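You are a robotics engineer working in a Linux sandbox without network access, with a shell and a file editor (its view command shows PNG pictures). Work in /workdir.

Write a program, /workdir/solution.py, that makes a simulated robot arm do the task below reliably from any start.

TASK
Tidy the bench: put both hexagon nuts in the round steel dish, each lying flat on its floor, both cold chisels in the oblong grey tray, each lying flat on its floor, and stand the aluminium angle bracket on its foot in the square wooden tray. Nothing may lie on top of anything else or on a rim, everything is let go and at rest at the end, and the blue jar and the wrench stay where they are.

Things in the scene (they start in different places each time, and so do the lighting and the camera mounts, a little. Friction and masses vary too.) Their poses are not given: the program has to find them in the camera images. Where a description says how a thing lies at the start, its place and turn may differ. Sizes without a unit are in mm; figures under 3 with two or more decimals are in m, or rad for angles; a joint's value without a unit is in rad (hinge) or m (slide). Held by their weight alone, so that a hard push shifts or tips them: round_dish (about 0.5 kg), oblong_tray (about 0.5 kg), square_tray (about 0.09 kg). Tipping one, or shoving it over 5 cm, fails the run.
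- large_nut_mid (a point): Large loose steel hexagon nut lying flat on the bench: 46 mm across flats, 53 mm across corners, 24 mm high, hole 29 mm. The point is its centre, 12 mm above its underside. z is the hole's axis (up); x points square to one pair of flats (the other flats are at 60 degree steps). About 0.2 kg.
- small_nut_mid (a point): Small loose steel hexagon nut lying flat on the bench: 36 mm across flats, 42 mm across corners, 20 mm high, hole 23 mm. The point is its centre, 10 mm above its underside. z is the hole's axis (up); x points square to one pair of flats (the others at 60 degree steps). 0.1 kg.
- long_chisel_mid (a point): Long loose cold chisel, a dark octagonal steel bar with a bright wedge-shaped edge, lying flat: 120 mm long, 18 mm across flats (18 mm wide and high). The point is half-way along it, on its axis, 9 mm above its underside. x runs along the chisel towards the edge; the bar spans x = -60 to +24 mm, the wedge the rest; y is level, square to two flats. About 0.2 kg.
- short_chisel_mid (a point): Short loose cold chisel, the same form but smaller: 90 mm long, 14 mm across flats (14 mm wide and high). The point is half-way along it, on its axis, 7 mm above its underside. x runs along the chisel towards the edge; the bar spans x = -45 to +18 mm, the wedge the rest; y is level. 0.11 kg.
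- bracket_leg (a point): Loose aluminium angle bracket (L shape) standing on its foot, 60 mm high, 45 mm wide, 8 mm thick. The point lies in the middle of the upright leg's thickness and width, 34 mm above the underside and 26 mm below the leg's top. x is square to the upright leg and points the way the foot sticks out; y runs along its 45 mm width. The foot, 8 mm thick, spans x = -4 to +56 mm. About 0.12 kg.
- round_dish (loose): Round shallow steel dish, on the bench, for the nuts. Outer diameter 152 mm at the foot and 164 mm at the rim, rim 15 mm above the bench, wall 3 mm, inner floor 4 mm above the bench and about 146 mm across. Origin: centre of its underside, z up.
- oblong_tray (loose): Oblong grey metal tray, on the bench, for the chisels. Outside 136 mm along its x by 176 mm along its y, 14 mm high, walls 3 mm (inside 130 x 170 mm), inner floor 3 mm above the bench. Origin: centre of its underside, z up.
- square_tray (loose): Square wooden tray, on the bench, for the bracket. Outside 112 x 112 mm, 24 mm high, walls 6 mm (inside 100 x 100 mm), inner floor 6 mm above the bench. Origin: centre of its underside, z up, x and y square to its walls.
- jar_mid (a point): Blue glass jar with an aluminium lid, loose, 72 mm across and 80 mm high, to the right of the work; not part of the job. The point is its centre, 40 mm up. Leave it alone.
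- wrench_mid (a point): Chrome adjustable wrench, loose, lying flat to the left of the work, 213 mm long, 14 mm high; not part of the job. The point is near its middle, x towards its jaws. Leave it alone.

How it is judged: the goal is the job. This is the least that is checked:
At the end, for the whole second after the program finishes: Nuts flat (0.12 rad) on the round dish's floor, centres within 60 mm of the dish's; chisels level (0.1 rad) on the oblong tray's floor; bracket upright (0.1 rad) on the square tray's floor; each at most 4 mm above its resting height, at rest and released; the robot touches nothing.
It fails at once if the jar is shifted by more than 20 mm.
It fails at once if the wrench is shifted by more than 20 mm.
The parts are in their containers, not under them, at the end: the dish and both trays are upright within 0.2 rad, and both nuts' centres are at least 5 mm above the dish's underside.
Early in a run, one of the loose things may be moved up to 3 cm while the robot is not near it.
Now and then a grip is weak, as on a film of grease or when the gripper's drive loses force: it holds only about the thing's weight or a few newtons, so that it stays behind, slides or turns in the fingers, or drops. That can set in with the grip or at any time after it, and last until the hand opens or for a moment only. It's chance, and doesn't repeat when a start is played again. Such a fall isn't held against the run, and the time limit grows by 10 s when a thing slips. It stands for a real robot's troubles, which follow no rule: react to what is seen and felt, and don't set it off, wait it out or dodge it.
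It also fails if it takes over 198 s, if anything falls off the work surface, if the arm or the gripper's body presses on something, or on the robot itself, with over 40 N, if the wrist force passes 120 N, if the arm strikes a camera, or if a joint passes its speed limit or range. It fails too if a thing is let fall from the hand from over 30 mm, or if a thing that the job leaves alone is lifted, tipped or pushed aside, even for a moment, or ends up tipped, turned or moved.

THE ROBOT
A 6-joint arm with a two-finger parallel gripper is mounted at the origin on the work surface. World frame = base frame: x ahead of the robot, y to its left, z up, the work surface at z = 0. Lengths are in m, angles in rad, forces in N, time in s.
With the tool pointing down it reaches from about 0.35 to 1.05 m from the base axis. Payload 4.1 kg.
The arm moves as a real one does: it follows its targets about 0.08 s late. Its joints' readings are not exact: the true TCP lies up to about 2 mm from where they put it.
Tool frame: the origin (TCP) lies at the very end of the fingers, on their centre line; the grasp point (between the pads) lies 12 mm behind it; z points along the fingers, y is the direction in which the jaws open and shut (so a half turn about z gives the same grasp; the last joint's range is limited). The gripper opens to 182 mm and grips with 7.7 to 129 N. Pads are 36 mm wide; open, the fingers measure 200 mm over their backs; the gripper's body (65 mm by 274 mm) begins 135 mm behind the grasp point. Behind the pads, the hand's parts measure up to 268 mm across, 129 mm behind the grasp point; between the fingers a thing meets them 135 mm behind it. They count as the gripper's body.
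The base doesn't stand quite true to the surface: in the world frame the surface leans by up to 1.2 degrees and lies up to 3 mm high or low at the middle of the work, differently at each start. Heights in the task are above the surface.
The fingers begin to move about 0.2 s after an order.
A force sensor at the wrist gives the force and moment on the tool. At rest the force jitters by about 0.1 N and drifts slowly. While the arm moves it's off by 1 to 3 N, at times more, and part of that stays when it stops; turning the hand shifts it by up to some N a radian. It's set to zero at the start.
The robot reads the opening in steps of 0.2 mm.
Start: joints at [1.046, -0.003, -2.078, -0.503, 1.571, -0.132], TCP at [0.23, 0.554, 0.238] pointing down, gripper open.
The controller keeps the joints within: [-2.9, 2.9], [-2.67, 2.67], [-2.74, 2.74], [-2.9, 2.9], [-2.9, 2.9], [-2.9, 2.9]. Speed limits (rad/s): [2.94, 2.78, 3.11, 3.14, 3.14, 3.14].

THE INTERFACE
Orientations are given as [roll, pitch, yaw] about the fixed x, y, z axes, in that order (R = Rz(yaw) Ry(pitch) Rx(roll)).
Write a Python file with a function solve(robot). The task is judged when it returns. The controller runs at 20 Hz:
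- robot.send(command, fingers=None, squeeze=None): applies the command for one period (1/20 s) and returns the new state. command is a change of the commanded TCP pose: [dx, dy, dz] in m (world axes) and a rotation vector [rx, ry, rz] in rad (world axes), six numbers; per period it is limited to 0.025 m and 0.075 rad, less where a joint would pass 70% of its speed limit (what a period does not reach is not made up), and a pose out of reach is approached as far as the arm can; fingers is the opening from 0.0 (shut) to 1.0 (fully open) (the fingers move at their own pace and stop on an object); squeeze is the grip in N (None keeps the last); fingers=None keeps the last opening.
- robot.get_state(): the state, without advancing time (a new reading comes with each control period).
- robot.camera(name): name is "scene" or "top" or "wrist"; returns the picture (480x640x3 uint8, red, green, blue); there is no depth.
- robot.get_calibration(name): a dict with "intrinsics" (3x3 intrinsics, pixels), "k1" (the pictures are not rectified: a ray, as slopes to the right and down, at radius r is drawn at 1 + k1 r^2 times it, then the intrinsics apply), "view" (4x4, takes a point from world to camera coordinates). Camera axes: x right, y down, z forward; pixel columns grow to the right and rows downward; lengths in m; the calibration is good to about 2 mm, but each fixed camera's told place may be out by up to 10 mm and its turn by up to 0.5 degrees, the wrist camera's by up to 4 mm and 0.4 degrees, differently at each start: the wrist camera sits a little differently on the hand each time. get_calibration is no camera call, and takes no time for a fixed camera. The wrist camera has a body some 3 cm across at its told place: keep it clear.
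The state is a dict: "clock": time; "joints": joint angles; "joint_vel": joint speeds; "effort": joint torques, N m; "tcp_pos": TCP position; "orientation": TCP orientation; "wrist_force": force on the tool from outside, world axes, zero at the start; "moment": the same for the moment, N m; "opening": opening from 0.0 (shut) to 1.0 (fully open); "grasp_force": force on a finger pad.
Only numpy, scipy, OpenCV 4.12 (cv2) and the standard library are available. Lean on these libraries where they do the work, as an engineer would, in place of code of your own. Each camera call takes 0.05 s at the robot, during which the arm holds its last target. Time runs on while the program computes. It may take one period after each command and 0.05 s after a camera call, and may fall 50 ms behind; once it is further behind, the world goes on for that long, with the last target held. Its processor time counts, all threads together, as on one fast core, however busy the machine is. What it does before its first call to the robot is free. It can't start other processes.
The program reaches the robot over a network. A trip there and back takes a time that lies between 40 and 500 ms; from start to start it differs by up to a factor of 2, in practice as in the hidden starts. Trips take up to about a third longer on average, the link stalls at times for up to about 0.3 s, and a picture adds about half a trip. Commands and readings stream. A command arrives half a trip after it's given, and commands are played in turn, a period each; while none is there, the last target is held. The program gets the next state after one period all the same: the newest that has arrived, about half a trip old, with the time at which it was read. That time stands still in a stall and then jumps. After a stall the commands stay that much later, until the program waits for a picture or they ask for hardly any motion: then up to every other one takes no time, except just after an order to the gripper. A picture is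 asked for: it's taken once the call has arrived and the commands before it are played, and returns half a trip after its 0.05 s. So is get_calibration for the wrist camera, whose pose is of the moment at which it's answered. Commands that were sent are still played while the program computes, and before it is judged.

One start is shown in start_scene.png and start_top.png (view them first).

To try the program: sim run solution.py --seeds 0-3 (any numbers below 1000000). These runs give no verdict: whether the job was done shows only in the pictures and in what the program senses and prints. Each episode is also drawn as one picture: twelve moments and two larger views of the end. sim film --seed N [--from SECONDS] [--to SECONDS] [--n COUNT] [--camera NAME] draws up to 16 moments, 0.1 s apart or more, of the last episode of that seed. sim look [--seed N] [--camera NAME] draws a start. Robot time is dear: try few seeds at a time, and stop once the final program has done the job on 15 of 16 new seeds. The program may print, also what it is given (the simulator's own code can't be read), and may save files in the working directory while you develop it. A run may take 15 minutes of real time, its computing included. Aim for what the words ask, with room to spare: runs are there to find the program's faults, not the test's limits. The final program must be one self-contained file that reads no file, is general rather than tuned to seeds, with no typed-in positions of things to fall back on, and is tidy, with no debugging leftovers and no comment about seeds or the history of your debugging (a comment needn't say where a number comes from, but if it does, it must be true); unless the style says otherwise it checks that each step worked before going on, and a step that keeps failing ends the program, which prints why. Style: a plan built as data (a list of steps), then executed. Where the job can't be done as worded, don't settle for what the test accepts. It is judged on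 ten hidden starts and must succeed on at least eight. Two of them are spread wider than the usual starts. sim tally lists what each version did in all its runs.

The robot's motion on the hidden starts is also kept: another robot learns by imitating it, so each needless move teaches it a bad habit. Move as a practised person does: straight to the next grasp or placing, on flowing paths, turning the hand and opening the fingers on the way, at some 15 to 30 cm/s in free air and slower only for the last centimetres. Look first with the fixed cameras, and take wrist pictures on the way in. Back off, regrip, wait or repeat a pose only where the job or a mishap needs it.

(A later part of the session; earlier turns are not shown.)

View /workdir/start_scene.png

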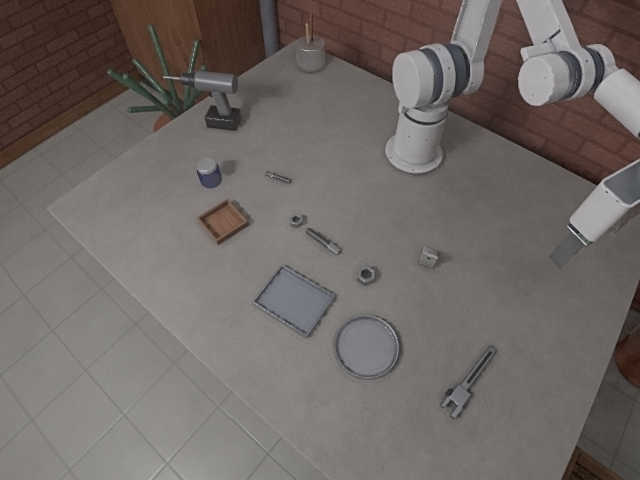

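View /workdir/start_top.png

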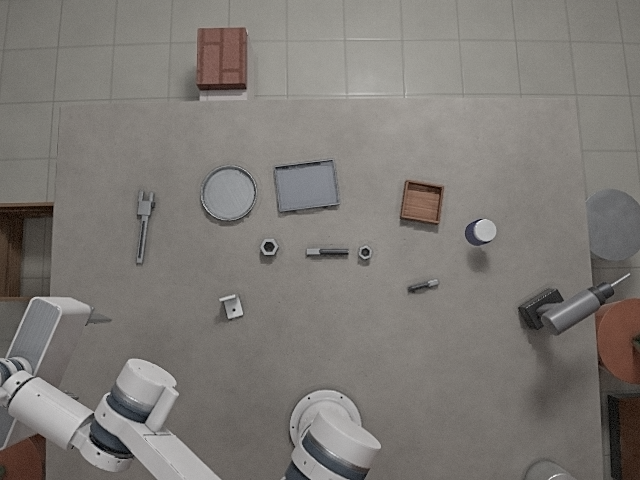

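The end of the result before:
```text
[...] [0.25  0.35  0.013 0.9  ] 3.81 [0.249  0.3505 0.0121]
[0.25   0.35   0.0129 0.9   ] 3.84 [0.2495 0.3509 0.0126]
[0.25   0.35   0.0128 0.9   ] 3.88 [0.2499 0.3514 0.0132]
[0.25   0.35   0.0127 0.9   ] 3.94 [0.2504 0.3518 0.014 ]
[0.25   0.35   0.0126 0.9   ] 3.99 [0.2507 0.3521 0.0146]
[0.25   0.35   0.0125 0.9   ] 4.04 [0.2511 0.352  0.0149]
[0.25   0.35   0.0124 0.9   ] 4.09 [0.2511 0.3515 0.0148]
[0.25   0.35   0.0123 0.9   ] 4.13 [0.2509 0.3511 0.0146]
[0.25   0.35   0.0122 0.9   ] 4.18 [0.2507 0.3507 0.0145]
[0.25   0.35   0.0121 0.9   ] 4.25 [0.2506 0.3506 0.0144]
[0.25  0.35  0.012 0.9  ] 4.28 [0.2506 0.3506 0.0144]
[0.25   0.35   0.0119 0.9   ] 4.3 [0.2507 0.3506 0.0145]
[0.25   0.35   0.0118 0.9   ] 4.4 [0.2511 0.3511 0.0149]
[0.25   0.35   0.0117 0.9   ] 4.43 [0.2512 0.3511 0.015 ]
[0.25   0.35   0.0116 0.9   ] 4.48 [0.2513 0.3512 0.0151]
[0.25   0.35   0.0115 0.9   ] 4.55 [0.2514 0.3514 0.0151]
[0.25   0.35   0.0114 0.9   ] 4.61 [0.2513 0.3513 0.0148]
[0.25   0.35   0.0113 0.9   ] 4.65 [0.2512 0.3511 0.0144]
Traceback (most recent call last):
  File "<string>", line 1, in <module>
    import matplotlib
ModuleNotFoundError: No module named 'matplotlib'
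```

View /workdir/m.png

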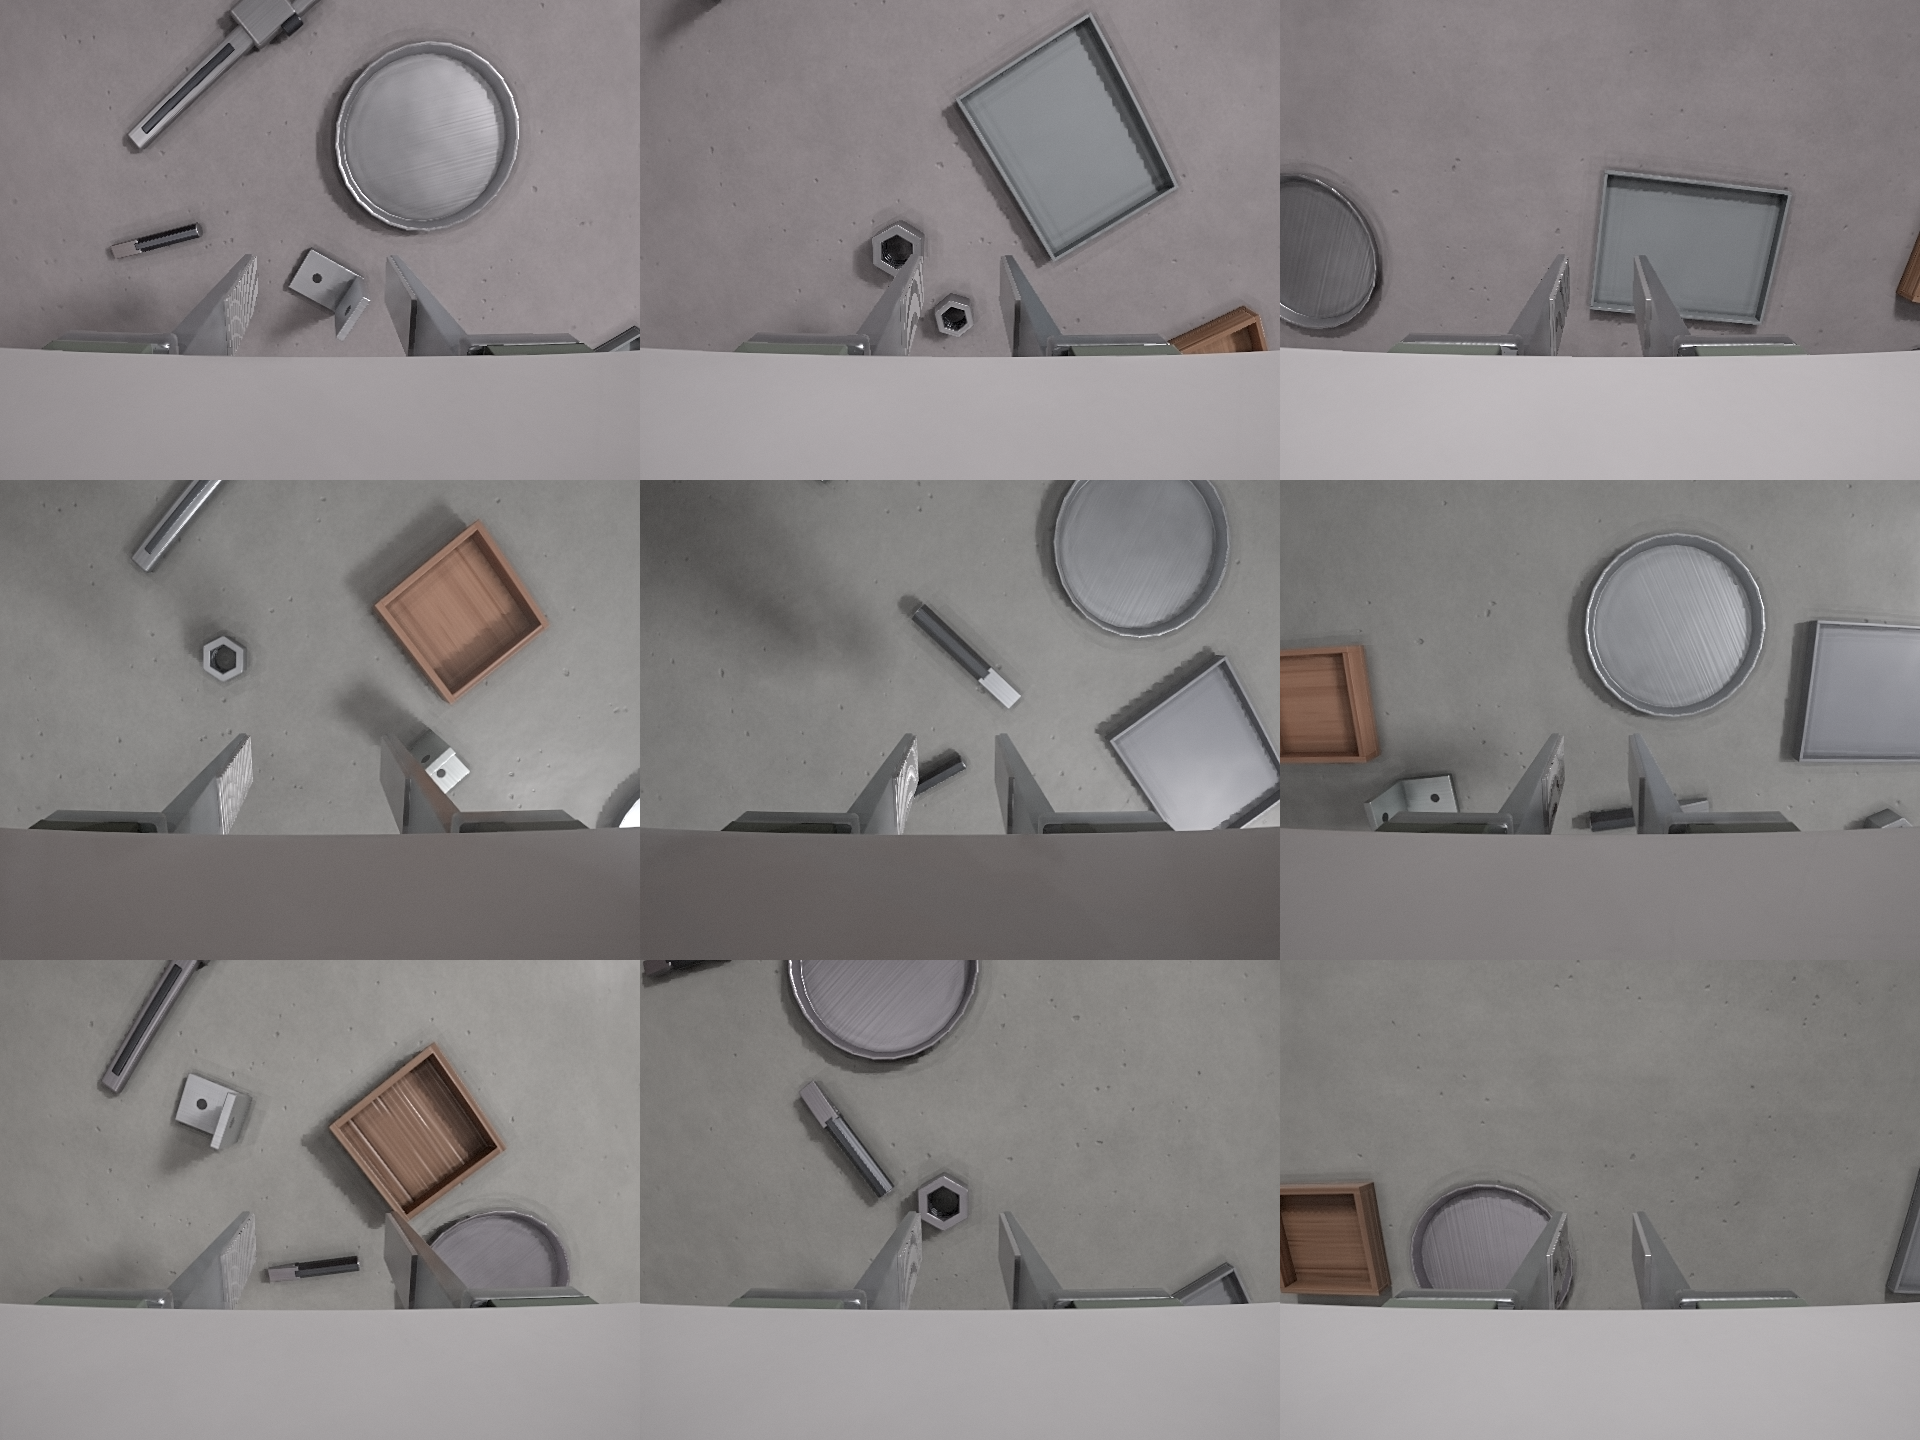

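```bash
cd /workdir; cat > z.py <<'E'
import cv2,numpy as np,pickle,glob
F=sorted(glob.glob('data/p2*'));A=[pickle.load(open(f,'rb')) for f in F]
def c(a,i,x,y,w=120,h=120,s=4): return cv2.resize(A[a][0][i][1][y:y+h,x:x+w,::-1],None,fx=s,fy=s,interpolation=cv2.INTER_CUBIC)
cv2.imwrite('m.png',np.vstack([c(0,3,80,245,480),c(2,2,80,245,480),np.hstack([c(1,5,265,115),c(2,5,150,120),c(0,5,225,218),c(2,3,155,95)])]))
im=np.full((1200,1900,3),255,np.uint8)
for k,(D,L,T) in enumerate(A[:1]):
  C=np.array([c for c,s in L]);P=np.array([s['tcp_pos'] for c,s in L]);Fz=np.array([s['wrist_force'] for c,s in L])
  # cross-track error
  E=[]
  for i in range(len(C)):
    seg=C[max(0,i-11):max(1,i-5),:3]; u=np.linspace(0,len(seg)-1,200); S=np.c_[[np.interp(u,range(len(seg)),seg[:,j]) for j in range(3)]].T
    d=P[i]-S;E.append(d[np.argmin((d**2).sum(1))])
  E=np.array(E);x=np.arange(len(C))*1900/len(C)
  for j,col in enumerate([(0,0,255),(0,160,0),(255,0,0)]):
    cv2.polylines(im,[np.c_[x,450-C[:,j]*500].astype(np.int32)],0,col)
    cv2.polylines(im,[np.c_[x,900-E[:,j]*40e3].astype(np.int32)],0,col)
  for m in range(-6,7,2): cv2.line(im,(0,900+40*m),(1900,900+40*m),(200,200,200))
cv2.imwrite('m2.png',im)
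E
python3 z.py
```

View /workdir/m.png

View /workdir/m2.png

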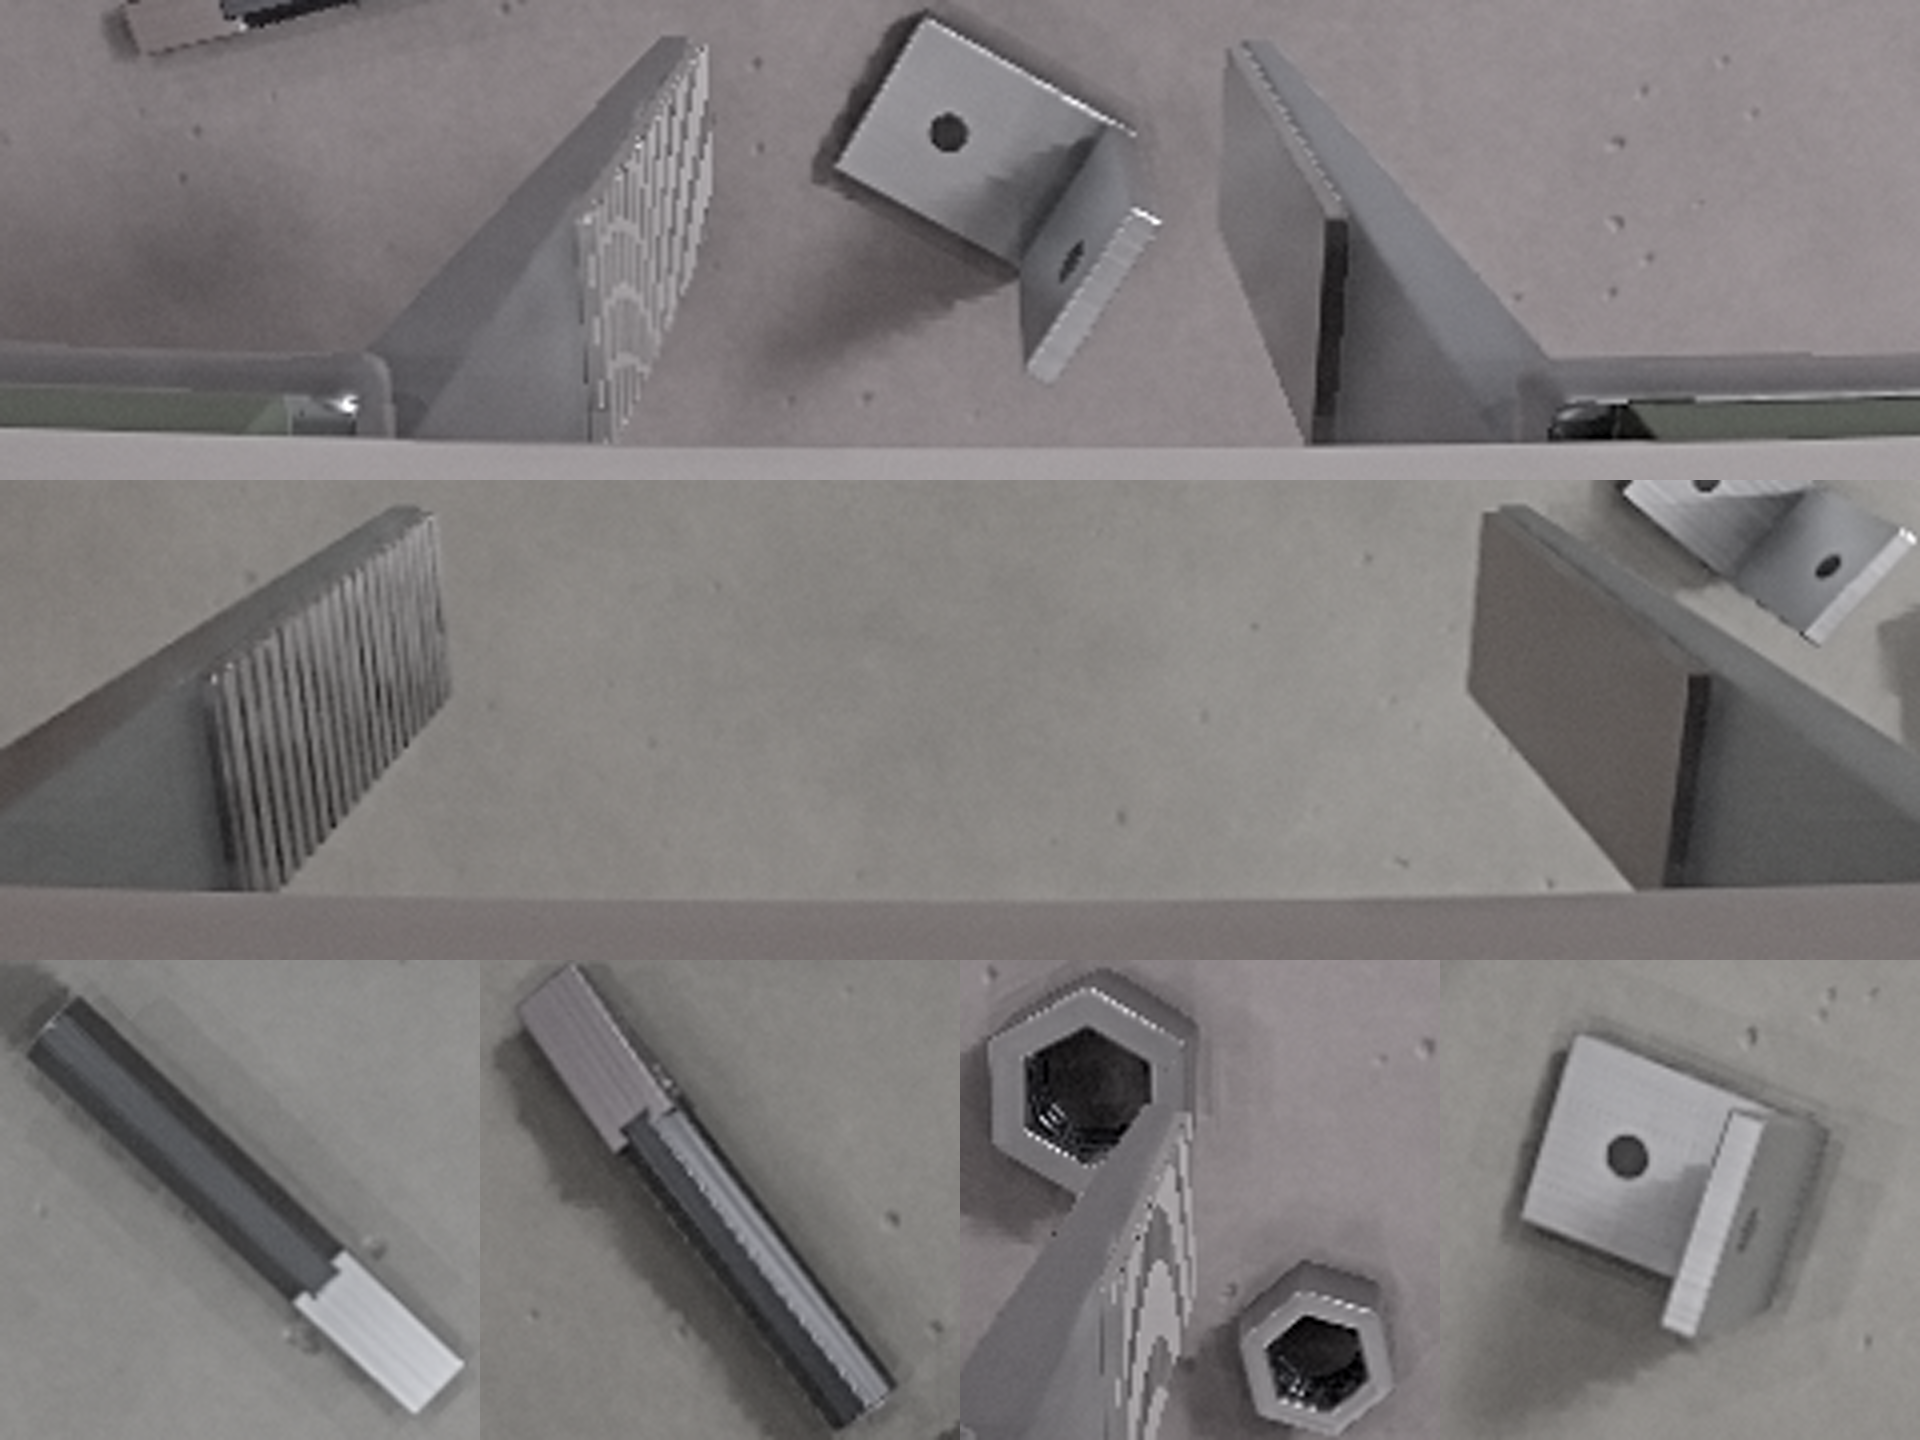

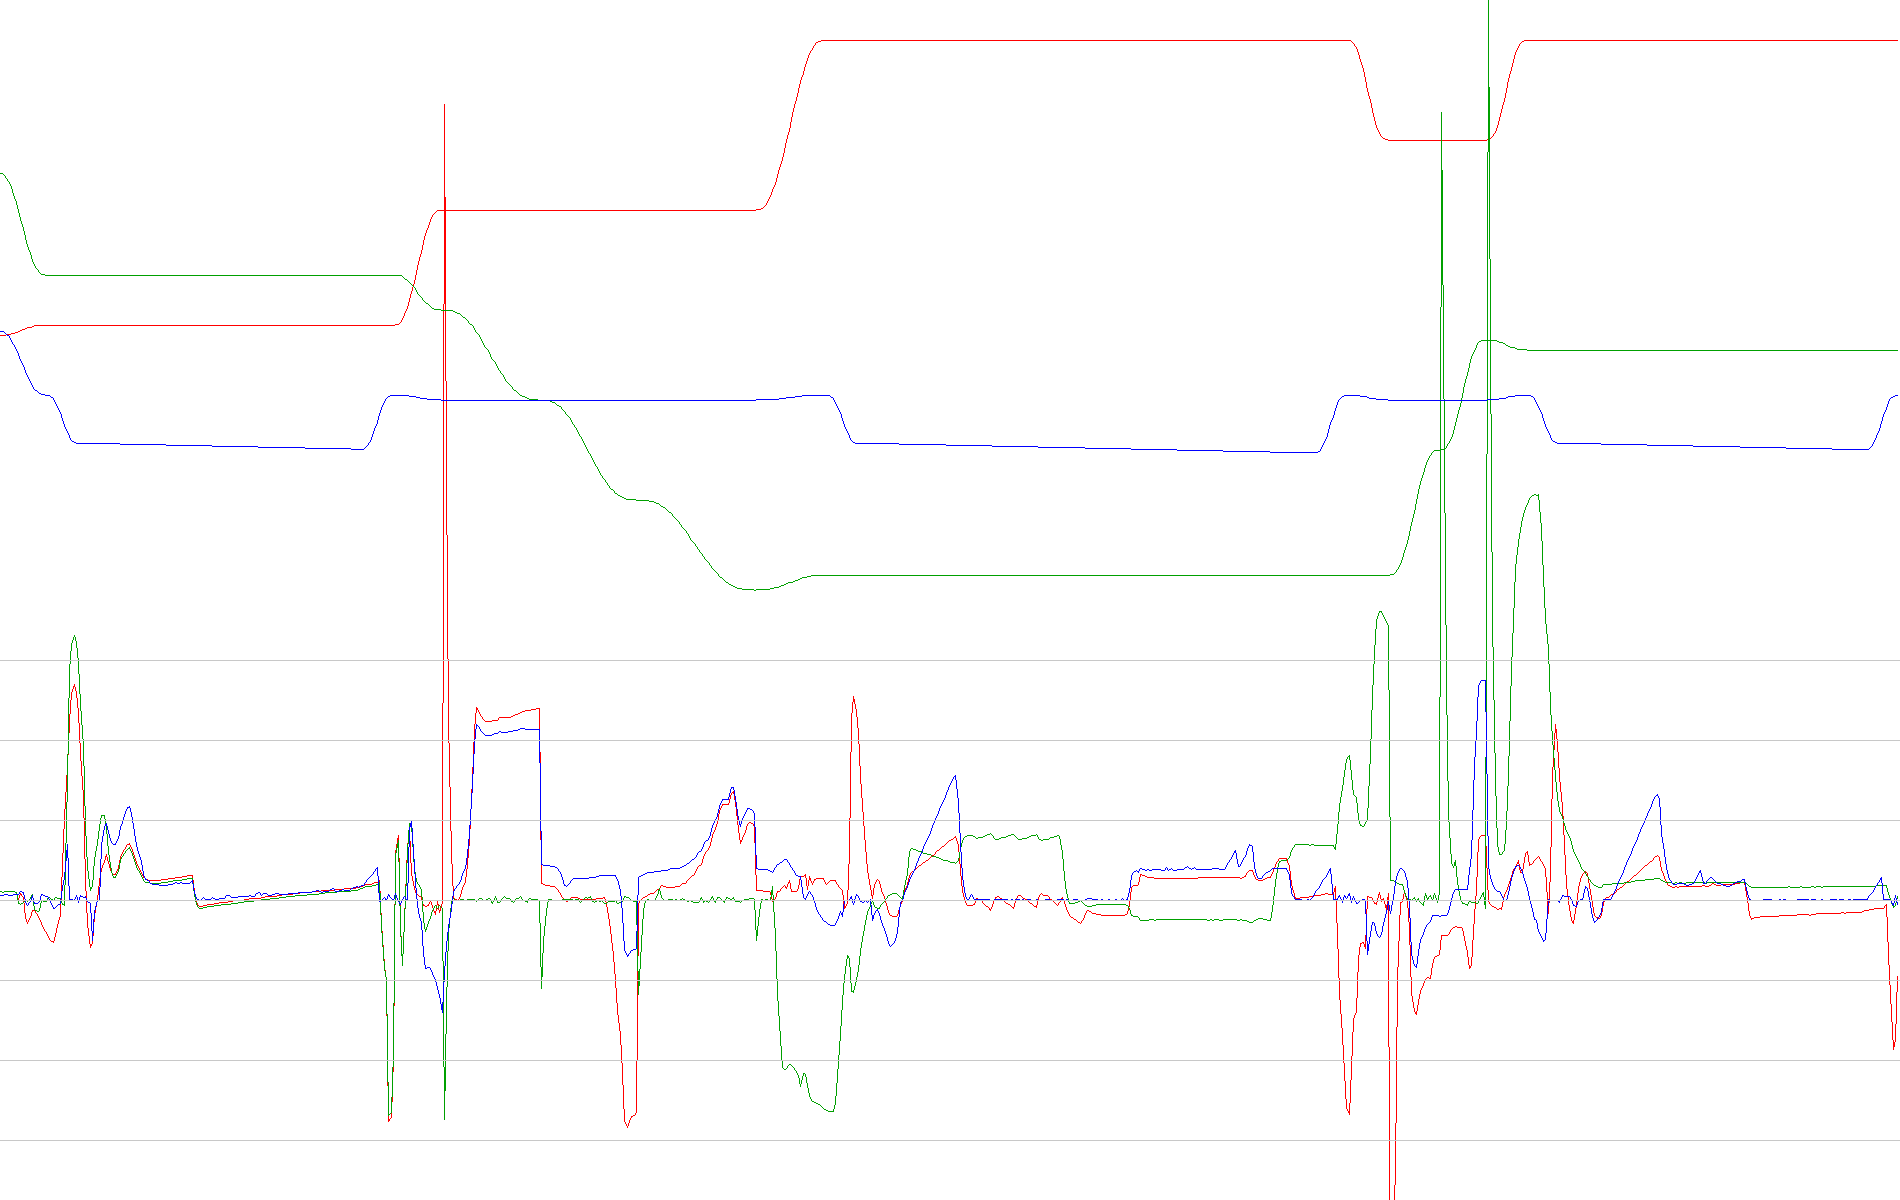

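```bash
cd /workdir; cat > part1.py <<'E'
"""Tidy the bench: nuts into the dish, chisels into the grey tray, bracket into the wooden tray.

Things are found by matching their known shapes to the edges in a picture: roughly with the
fixed cameras, then exactly with the wrist camera on the way in. Their apparent size also
gives the height of the bench, which is too stiff to be felt for over a slow link.
The job is a list of steps (make_plan), which execute() works through and repairs.
"""
import itertools
from collections import Counter, namedtuple
from dataclasses import dataclass

import cv2
import numpy as np
from scipy.spatial import ConvexHull
from scipy.spatial.transform import Rotation

cv2.setNumThreads(1)
MM = 1e-3


# ---------------------------------------------------------------- poses (4x4 matrices)

def pose(xyz=(0, 0, 0), yaw=0.0, pitch=0.0, roll=0.0):
    T = np.eye(4)
    T[:3, :3] = Rotation.from_euler("xyz", [roll, pitch, yaw]).as_matrix()
    T[:3, 3] = xyz
    return T


def rotate(T, vectors):
    return vectors @ np.swapaxes(T[..., :3, :3], -1, -2)


def apply(T, points):
    return rotate(T, points) + T[..., None, :3, 3]


def yaw_of(T):
    return np.arctan2(T[1, 0], T[0, 0])


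def wrap(angle):
    return (angle + np.pi) % (2 * np.pi) - np.pi


def apart(A, B):
    """Level distance between two poses."""
    return np.hypot(*(A[:2, 3] - B[:2, 3]))


# ---------------------------------------------------------------- shapes (built in mm)

def polygon(radius, z, sides, phase=0.0, x=0.0):
    a = phase + np.linspace(0, 2 * np.pi, sides + 1)
    return np.c_[x + radius * np.cos(a), radius * np.sin(a), np.full(sides + 1, z)]


def rectangle(x0, x1, y0, y1, z):
    return np.array([[x0, y0, z], [x1, y0, z], [x1, y1, z], [x0, y1, z], [x0, y0, z]], float)


def box(x0, x1, y0, y1, height):
    return np.vstack([rectangle(x0, x1, y0, y1, z) for z in (0, height)])


def struts(loop_a, loop_b):
    return [np.array(pair) for pair in zip(loop_a[:-1], loop_b[:-1])]


class Shape:
    """A thing as it lies, with the origin on its underside.

    lines: its edges. solids: convex pieces that can hide them. marks: {cue: points} of
    known colour. period: the turn after which it looks the same. lie: the transform from
    its proper way of lying to this one.
    """

    def __init__(self, lines, solids, marks, period, spacing, lie=np.eye(4)):
        self.source = lines, solids, marks
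        self.period, self.spacing, self.lie = period, spacing, lie
        points, tangents = [], []
        for line in lines:
            for a, b in zip(line[:-1], line[1:]):
                length = np.linalg.norm(b - a)
                n = max(1, round(length / spacing))
                points += [a + (b - a) * (i + 0.5) / n for i in range(n)]
                tangents += [(b - a) / length] * n
        self.points = apply(lie, np.array(points) * MM)
        self.tangents = rotate(lie, np.array(tangents))
        self.solids = [apply(lie, s * MM) for s in solids]
        self.faces = [np.unique(ConvexHull(s).equations.round(6), axis=0) for s in self.solids]
        self.marks = {cue: apply(lie, p * MM) for cue, p in marks.items()}
        self.radius = np.hypot(*self.points[:, :2].T).max()
        self.height = self.points[:, 2].max()

    def tipped(self, pitch=0.0, roll=0.0, period=2 * np.pi):
        """The same thing after it has fallen over."""
        lie = pose(pitch=pitch, roll=roll)
        p = apply(lie, np.vstack(self.solids))
        lie[:3, 3] = -np.r_[(p.min(0) + p.max(0))[:2] / 2, p[:, 2].min()]
        return Shape(*self.source, period, self.spacing, lie)

    def exposed(self, points, eye):
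        """Which of the points the shape itself doesn't hide from the eye (own frame)."""
        rays = eye - points
        free = np.ones(len(points), bool)
        for faces in self.faces:
            outside = points @ faces[:, :3].T + faces[:, 3] + 0.1 * MM
            rate = rays @ faces[:, :3].T + 1e-12
            t = -outside / rate
            enter = np.where(rate < 0, t, 0).max(1).clip(0)
            free &= enter >= np.where(rate > 0, t, 1).min(1)
        return free

    def seen_from(self, eye):
        free = self.exposed(self.points, eye)
        marks = {cue: p[self.exposed(p, eye)] for cue, p in self.marks.items()}
        return self.points[free], self.tangents[free], {c: p for c, p in marks.items() if len(p)}


def nut_shape(flats, height, hole):
    def hexagon(across, z):
        return polygon(across / np.sqrt(3), z, 6, np.pi / 6)
    low, top = hexagon(flats, 0), hexagon(flats, height)
    marks = {"dark": np.vstack([hexagon(0.6 * hole, z)[:6] for z in (0, height)]),
             "light": np.vstack([hexagon((flats + hole) / 2, z)[:6] for z in (0, height)])}
    return Shape([low, top, hexagon(hole, 0), hexagon(hole, height), *struts(low, top)],
                 [np.vstack([low, top])], marks, np.pi / 3, 3.5)


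def chisel_shape(length, width):
    r, end, neck = width / 2, length / 2, length / 5
    ring = polygon(r / np.cos(np.pi / 8), 0, 8, np.pi / 8)[:, [2, 0, 1]] + [0, 0, r]
    butt, collar = ring - [end, 0, 0], ring + [neck, 0, 0]
    flanks = [s for s in struts(butt, collar) if abs(s[0, 1]) > 0.9 * r]
    wedge = np.array([[neck, -r, 1.8 * r], [end, -r, r], [end, r, r], [neck, r, 1.8 * r]])
    marks = {"dark": np.linspace([4 - end, 0, 1.5 * r], [neck - 4, 0, 1.5 * r], 10) + [0, 0, r / 2],
             "light": np.linspace([neck + 5, 0, 1.8 * r], [end - 4, 0, 1.2 * r], 5)}
    return Shape([butt, collar[:4], wedge, *flanks], [np.vstack([butt, collar])], marks, 2 * np.pi, 4)


def bracket_shape():
    """The origin is under the middle of the foot; the leg spans x = -30 to -22."""
    profile = np.array([[-30, 0, 0], [30, 0, 0], [30, 0, 8], [-22, 0, 8],
                        [-22, 0, 60], [-30, 0, 60], [-30, 0, 0]], float)
    left, right = profile + [0, 22.5, 0], profile - [0, 22.5, 0]
    marks = {"light": np.vstack([polygon(16, 8, 8, x=6)[:8], np.linspace([-26, -18, 60], [-26, 18, 60], 4)])}
    return Shape([left, right, *struts(left, right), polygon(4.5, 8, 12, x=6)],
                 [box(-30, 30, -22.5, 22.5, 8), box(-30, -22, -22.5, 22.5, 60)], marks, 2 * np.pi, 4.5)


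def tray_shape(x, y, height, wall, floor, marks, period):
    """x and y are the outer half sizes."""
    u, v = x - wall, y - wall
    lines = [rectangle(-x, x, -y, y, height), rectangle(-u, u, -v, v, height),
             rectangle(-x, x, -y, y, 0), rectangle(-u, u, -v, v, floor)]
    walls = [box(-x, -u, -y, y, height), box(u, x, -y, y, height),
             box(-x, x, -y, -v, height), box(-x, x, v, y, height), box(-x, x, -y, y, floor)]
    return Shape(lines, walls, marks, period, 9)


def dish_shape():
    return Shape([polygon(82, 15, 60), polygon(79, 15, 60), polygon(73, 4, 40)], [], {}, 0, 12)


def jar_shape():
    return Shape([polygon(36, 80, 32), polygon(35, 0, 32)],
                 [np.vstack([polygon(34, 0, 12), polygon(36, 80, 12)])],
                 {"blue": polygon(36, 24, 16), "light": polygon(20, 80, 6)}, 0, 9)


def wrench_shape():
    half = np.array([[-106, 0, 12], [-106, 10, 12], [36, 10, 12], [36, 22, 12], [106, 22, 12],
                     [106, 10, 12], [78, 10, 12], [78, 0, 12]], float)
    return Shape([half, half * [1, -1, 1]], [], {}, 2 * np.pi, 7)


PAD = 18 * MM            # half the width of a pad
FINGER = 10 * MM         # thickness of a finger near its tip
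STROKE = 182 * MM


def finger_shape(opening):
    """The outline of both fingers as the wrist camera sees it, in the tool frame."""
    y = opening / MM / 2
    lines = [np.array([[18, y, 0], [-18, y, 0], [-18, y, -58]]),
             np.array([[18, y + 8, 0], [18, y + 16, -105]])]
    solid = np.vstack([rectangle(-21, 21, y - 2, y + 11, 2), rectangle(-24, 24, y - 2, y + 21, -140)])
    mirror = np.array([1, -1, 1])
    return Shape(lines + [line * mirror for line in lines], [solid, solid * mirror], {}, 0, 2.5)


# ---------------------------------------------------------------- matching shapes to pictures

Match = namedtuple("Match", "score pose shape shown z_sigma")

EDGE_LEVEL = 0.035       # slope of log brightness per pixel at which an edge counts half
UNSEEN = 0.25            # what a hidden point scores
MARK_SHARE = 0.15        # weight of each colour cue beside the edges
ON_BENCH = np.array([0.02, 0.02, 1e-5, 1e-5, 1e-5, 0.3])     # freedom of a fit: x y z rx ry rz
ANY_HEIGHT = np.array([0.02, 0.02, 0.006, 1e-5, 1e-5, 0.3])


def sample(image, uv):
    grid = uv.reshape(-1, uv.shape[-2], 2).astype(np.float32)
    return cv2.remap(image, grid, None, cv2.INTER_LINEAR, borderMode=cv2.BORDER_REPLICATE).reshape(uv.shape[:-1])


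def slopes(image):
    return (cv2.Scharr(image, cv2.CV_32F, 1, 0, scale=1 / 32),
            cv2.Scharr(image, cv2.CV_32F, 0, 1, scale=1 / 32))


def edge_response(gx, gy, nx, ny):
    """0..1: how much a brightness slope looks like an edge with the given normal."""
    across, along = np.abs(gx * nx + gy * ny), np.abs(gx * ny - gy * nx)
    return np.maximum(across - along, 0) / (across + EDGE_LEVEL)


class View:
    """One picture together with the pose of the camera that took it."""

    def __init__(self, picture, calibration, camera):
        self.K, self.k1 = np.asarray(calibration["intrinsics"]), calibration["k1"]
        self.eye, self.to_camera = camera[:3, 3], np.linalg.inv(camera)
        red, green, blue = cv2.split(picture.astype(np.float32))
        grey = (green + blue) / 2
        self.log = cv2.GaussianBlur(cv2.log(grey + 20), (3, 3), 0.5)
        self.gx, self.gy = slopes(self.log)
        bench = cv2.resize(cv2.medianBlur(grey[::8, ::8].astype(np.uint8), 15), grey.shape[::-1])
        dark = np.clip((0.8 - grey / (bench + np.float32(1))) / 0.3, 0, 1)
        self.cues = {"dark": dark, "light": 1 - dark,
                     "wood": np.clip(red / (blue + 5) * 3 - 3.4, 0, 1),
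                     "blue": np.clip(blue / (green + 5) * 5 - 5.4, 0, 1)}
        self.clear = np.zeros(grey.shape, np.float32)
        self.clear[3:-3, 3:-3] = 1

    def project(self, points):
        p = points @ self.to_camera[:3, :3].T + self.to_camera[:3, 3]
        depth = np.maximum(p[..., 2], 0.01)
        x, y = p[..., 0] / depth, p[..., 1] / depth
        bend = 1 + self.k1 * np.minimum(x * x + y * y, 2)
        return np.stack([x * bend * self.K[0, 0] + self.K[0, 2], y * bend * self.K[1, 1] + self.K[1, 2]], -1)

    def hide(self, points):
        """Leave out the part of the picture that a convex body covers."""
        hull = cv2.convexHull(self.project(points).round().astype(np.int32))
        cv2.fillConvexPoly(self.clear, hull, 0)
        cv2.polylines(self.clear, [hull], True, 0, 3)

    def shown(self, points):
        return sample(self.clear, self.project(points)).mean()

    def features(self, shape, T):
        return shape.seen_from((self.eye - T[:3, 3]) @ T[:3, :3])

    def edges(self, poses, points, tangents):
        """Pixels and picture normals of edge points, for a batch of poses."""
        uv = self.project(apply(poses, points))
        d = self.project(apply(poses, points + MM * tangents)) - uv
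        return uv, d[..., ::-1] * [1, -1] / (np.linalg.norm(d, axis=-1, keepdims=True) + 1e-9)

    def search(self, shape, base, reach, yaws, count, cell=2.2 * MM):
        """Try every place within reach (x, y) of the base pose at every yaw; the best poses."""
        nx, ny = (np.broadcast_to(reach, 2) / cell).astype(int)
        rim = int(shape.radius / cell) + 2
        x, y = np.meshgrid(np.arange(-nx - rim, nx + rim + 1) * cell, np.arange(-ny - rim, ny + rim + 1) * cell)
        layer = 0.012 * np.linalg.norm(self.eye - base[:3, 3])
        layers, maps = {}, {}

        def response(level, channel):
            """A cue, or the edges of one of 12 directions, as seen on a plane above the base."""
            if level not in layers:
                uv = self.project(apply(base, np.dstack([x, y, np.full(x.shape, level * layer)]))).astype(np.float32)
                layers[level] = uv, sample(self.clear, uv) > 0.99, slopes(sample(self.log, uv))
            if (level, channel) not in maps:
                uv, clear, (gx, gy) = layers[level]
                if channel in self.cues:
                    value = sample(self.cues[channel], uv)
                else:
                    angle = np.float32(channel * np.pi / 12)
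                    value = edge_response(gx, gy, -np.sin(angle), np.cos(angle))
                    value = (value + cv2.dilate(value, None)) / 2
                maps[level, channel] = (100 * np.where(clear, value, np.float32(UNSEEN))).astype(np.int16)
            return maps[level, channel]

        def average(points, channels):
            total = np.zeros((2 * ny + 1, 2 * nx + 1), np.int16)
            cells = (points / [cell, cell, layer]).round().astype(int) + [rim, rim, 0]
            for (i, j, level), channel in zip(cells.tolist(), channels):
                total += response(level, channel)[j:j + 2 * ny + 1, i:i + 2 * nx + 1]
            return total / np.float32(len(points))

        scores = []
        for yaw in yaws:
            turn = pose(yaw=yaw)
            points, tangents, marks = self.features(shape, base @ turn)
            flat = np.flatnonzero(np.abs(tangents[:, 2]) < 0.9)
            flat = flat[::max(1, len(flat) // 45)]
            t = rotate(turn, tangents[flat])
            directions = (np.arctan2(t[:, 1], t[:, 0]) * 12 / np.pi).round().astype(int) % 12
            score = average(rotate(turn, points[flat]), directions.tolist())
            for cue, p in marks.items():
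                score += MARK_SHARE * average(rotate(turn, p), [cue] * len(p))
            scores.append(score)
        scores = np.array(scores)
        found, spread, n = [], max(2, int(0.25 * shape.radius / cell)), len(yaws)
        for _ in range(count):
            k, j, i = np.unravel_index(scores.argmax(), scores.shape)
            found.append(base @ pose([(i - nx) * cell, (j - ny) * cell, 0], yaws[k]))
            alike = np.abs(wrap(yaws - yaws[k])) < 1.1
            scores[alike, max(0, j - spread):j + spread + 1, max(0, i - spread):i + spread + 1] = 0
        return found

    def fit(self, shape, starts, freedom, windows=(2.0, 1.5, 1.0, 1.0, 0.8)):
        """Pull the shape onto the nearest edges from each of some like poses; the best result."""
        poses = np.array(starts)
        points, tangents, marks = self.features(shape, poses[len(poses) // 2])
        moved = np.zeros((len(poses), 6))
        prior = np.diag(freedom ** -2.0)
        for window in windows:
            uv, normal = self.edges(poses, points, tangents)
            offsets = np.arange(-np.ceil(2 * window), np.ceil(2 * window) + 1)
            line = uv[:, :, None] + normal[:, :, None] * offsets[:, None]
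            slope = np.abs(sample(self.gx, line) * normal[..., :1] + sample(self.gy, line) * normal[..., 1:])
            before, here, after = slope[..., :-2], slope[..., 1:-1], slope[..., 2:]
            shift = offsets[1:-1] + (after - before) / np.maximum(2 * (2 * here - before - after), 1e-6)
            merit = ((here >= before) & (here > after)) * here ** 2 / (here ** 2 + EDGE_LEVEL ** 2)
            merit /= (1 + (shift / (1.5 * window)) ** 2) ** 2
            error = np.take_along_axis(shift, merit.argmax(-1)[..., None], -1)[..., 0]
            weight = merit.max(-1) * (sample(self.clear, uv) > 0.99)
            pull = np.stack([((self.project(apply(poses, points + MM * axis)) - uv) * normal).sum(-1) / MM
                             for axis in np.eye(3)], -1)
            J = np.concatenate([pull, np.cross(points, pull)], -1)
            JW = np.swapaxes(J * weight[..., None], 1, 2)
            covariance = np.linalg.inv(JW @ J + prior)
            delta = (covariance @ (JW @ error[..., None] - prior @ moved[..., None]))[..., 0]
            moved += delta
            step = np.tile(np.eye(4), (len(poses), 1, 1))
            step[:, :3, :3], step[:, :3, 3] = Rotation.from_rotvec(delta[:, 3:]).as_matrix(), delta[:, :3]
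            poses = poses @ step
        uv, normal = self.edges(poses, points, tangents)
        clear = sample(self.clear, uv) > 0.99
        value = edge_response(sample(self.gx, uv), sample(self.gy, uv), normal[..., 0], normal[..., 1])
        score = np.average(np.where(clear, value, UNSEEN), 1, np.where(clear, 1, 0.3))
        for cue, p in marks.items():
            uv = self.project(apply(poses, p))
            score += MARK_SHARE * (np.where(sample(self.clear, uv) > 0.99, sample(self.cues[cue], uv), 0.6).mean(1) - 0.8)
        best = score.argmax()
        return Match(score[best], poses[best], shape, clear[best].mean(), np.sqrt(covariance[best, 2, 2]))

    def find(self, shape, base, reach, turn=np.pi, count=2, depth=0.0):
        """Matches near the base pose, best first. With a depth, their height is fitted too."""
        span = min(turn, shape.period / 2)
        steps = int(np.ceil(span * shape.radius / (5 * MM)))
        yaws = np.linspace(-span, span, 2 * steps + 1)
        matches = []
        for T in self.search(shape, base, reach, yaws, count):
            ray = self.eye - T[:3, 3] - [0, 0, shape.height]
            rises = np.linspace(-depth, depth, 1 + 2 * int(np.ceil(depth / (4 * MM))))
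            starts = [pose(ray / ray[2] * rise) @ T for rise in rises]
            matches.append(self.fit(shape, starts, ANY_HEIGHT if depth else ON_BENCH))
        return sorted(matches, key=lambda m: -m.score)

E
cat > t1.py <<'E'
from part1 import *
import pickle,glob,time,sys
np.set_printoptions(precision=3,suppress=True,linewidth=170)
S=dict(dish=dish_shape(),obl=tray_shape(68,88,14,3,3,{},np.pi),sq=tray_shape(56,56,24,6,6,{'wood':polygon(30,6,8)},np.pi/2),jar=jar_shape(),wr=wrench_shape(),
 LN=nut_shape(46,24,29),SN=nut_shape(36,20,23),LC=chisel_shape(120,18),SC=chisel_shape(90,14),br=bracket_shape())
def draw(im,v,m,s,col=(0,255,0)):
    p,_,_=v.features(m.shape,m.pose)
    for u in (v.project(apply(m.pose,p))+.5)*s-.5: cv2.circle(im,tuple(int(x) for x in u.round()),1,col,-1)
def tool(s): return pose(s['tcp_pos'],*s['orientation'][::-1])
if __name__=='__main__':
  I=[];out={}
  for f in sorted(glob.glob('data/p[23]*')):
    D=pickle.load(open(f,'rb'))[0]; n,im,c,*_=D[0]
    t=time.process_time();v=View(im,c,np.linalg.inv(c['view']));o=cv2.resize(im[...,::-1],None,fx=2,fy=2)
    r='';out[f]={}
    for k,sh in S.items():
        M=v.find(sh,pose([.55,0,0]),(.3,.6),count=4); draw(o,v,M[0],2,(0,255,0) if k[0]!='S' else (0,0,255))
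        sec=[m for m in M if apart(m.pose,M[0].pose)>.01 or k=='br' and abs(wrap(yaw_of(m.pose)-yaw_of(M[0].pose)))>.3]
        r+=f' {k} {M[0].score:.2f}/{sec[0].score if sec else 0:.2f}';out[f][k]=M[0].pose
    print(r,round(time.process_time()-t,2));I.append(o[260:660,240:1040])
  pickle.dump(out,open('data/top.pkl','wb'))
  for j in (0,1): cv2.imwrite(f'm{j}.png',np.vstack([np.hstack(I[i:i+2]) for i in range(8*j,8*j+8,2)]))
E
OMP_NUM_THREADS=1 python3 t1.py
```

View /workdir/m0.png

```text
 dish 0.59/0.40 obl 0.51/0.36 sq 0.66/0.50 jar 0.47/0.23 wr 0.51/0.44 LN 0.54/0.38 SN 0.53/0.50 LC 0.65/0.58 SC 0.72/0.57 br 0.47/0.36 1.57
 dish 0.58/0.35 obl 0.61/0.34 sq 0.64/0.45 jar 0.40/0.20 wr 0.69/0.46 LN 0.65/0.38 SN 0.59/0.54 LC 0.59/0.57 SC 0.65/0.61 br 0.62/0.39 1.44
 dish 0.66/0.42 obl 0.57/0.38 sq 0.58/0.44 jar 0.47/0.22 wr 0.51/0.46 LN 0.55/0.28 SN 0.54/0.53 LC 0.63/0.54 SC 0.63/0.52 br 0.48/0.33 1.41
 dish 0.62/0.41 obl 0.65/0.40 sq 0.56/0.50 jar 0.44/0.33 wr 0.64/0.45 LN 0.60/0.29 SN 0.51/0.41 LC 0.67/0.67 SC 0.71/0.68 br 0.42/0.42 1.32
 dish 0.60/0.45 obl 0.65/0.43 sq 0.61/0.49 jar 0.45/0.25 wr 0.72/0.48 LN 0.63/0.20 SN 0.55/0.52 LC 0.68/0.64 SC 0.70/0.65 br 0.48/0.45 1.31
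 dish 0.67/0.51 obl 0.64/0.35 sq 0.62/0.44 jar 0.44/0.21 wr 0.64/0.41 LN 0.64/0.39 SN 0.55/0.54 LC 0.75/0.63 SC 0.68/0.65 br 0.34/0.29 1.36
 dish 0.58/0.46 obl 0.62/0.43 sq 0.51/0.51 jar 0.46/0.20 wr 0.55/0.43 LN 0.64/0.32 SN 0.56/0.53 LC 0.68/0.60 SC 0.65/0.62 br 0.51/0.42 1.28
 dish 0.62/0.45 obl 0.66/0.40 sq 0.58/0.43 jar 0.41/0.23 wr 0.58/0.39 LN 0.62/0.28 SN 0.58/0.53 LC 0.61/0.56 SC 0.64/0.62 br 0.49/0.37 1.41
 dish 0.55/0.45 obl 0.53/0.38 sq 0.54/0.50 jar 0.47/0.17 wr 0.53/0.47 LN 0.62/0.27 SN 0.53/0.52 LC 0.65/0.61 SC 0.68/0.62 br 0.48/0.46 1.28
 dish 0.53/0.45 obl 0.66/0.38 sq 0.58/0.49 jar 0.38/0.32 wr 0.54/0.40 LN 0.66/0.28 SN 0.62/0.56 LC 0.53/0.52 SC 0.66/0.58 br 0.42/0.36 1.53
 dish 0.57/0.43 obl 0.55/0.43 sq 0.54/0.48 jar 0.43/0.16 wr 0.48/0.44 LN 0.49/0.31 SN 0.53/0.46 LC 0.67/0.58 SC 0.69/0.55 br 0.46/0.42 1.6
 dish 0.55/0.41 obl 0.58/0.40 sq 0.56/0.41 jar 0.42/0.23 wr 0.63/0.46 LN 0.61/0.29 SN 0.54/0.50 LC 0.68/0.65 SC 0.70/0.65 br 0.48/0.44 1.41
 dish 0.55/0.43 obl 0.60/0.39 sq 0.57/0.47 jar 0.47/0.30 wr 0.57/0.44 LN 0.73/0.32 SN 0.63/0.58 LC 0.56/0.48 SC 0.70/0.69 br 0.49/0.48 1.49
 dish 0.53/0.38 obl 0.55/0.39 sq 0.54/0.48 jar 0.40/0.25 wr 0.58/0.44 LN 0.70/0.31 SN 0.58/0.57 LC 0.56/0.55 SC 0.64/0.63 br 0.50/0.43 1.4
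 dish 0.60/0.40 obl 0.54/0.34 sq 0.46/0.39 jar 0.45/0.21 wr 0.48/0.43 LN 0.65/0.26 SN 0.57/0.53 LC 0.71/0.63 SC 0.62/0.58 br 0.52/0.52 1.36
 dish 0.57/0.42 obl 0.67/0.42 sq 0.57/0.45 jar 0.42/0.24 wr 0.65/0.42 LN 0.60/0.28 SN 0.55/0.52 LC 0.60/0.57 SC 0.63/0.52 br 0.54/0.49 1.36
```

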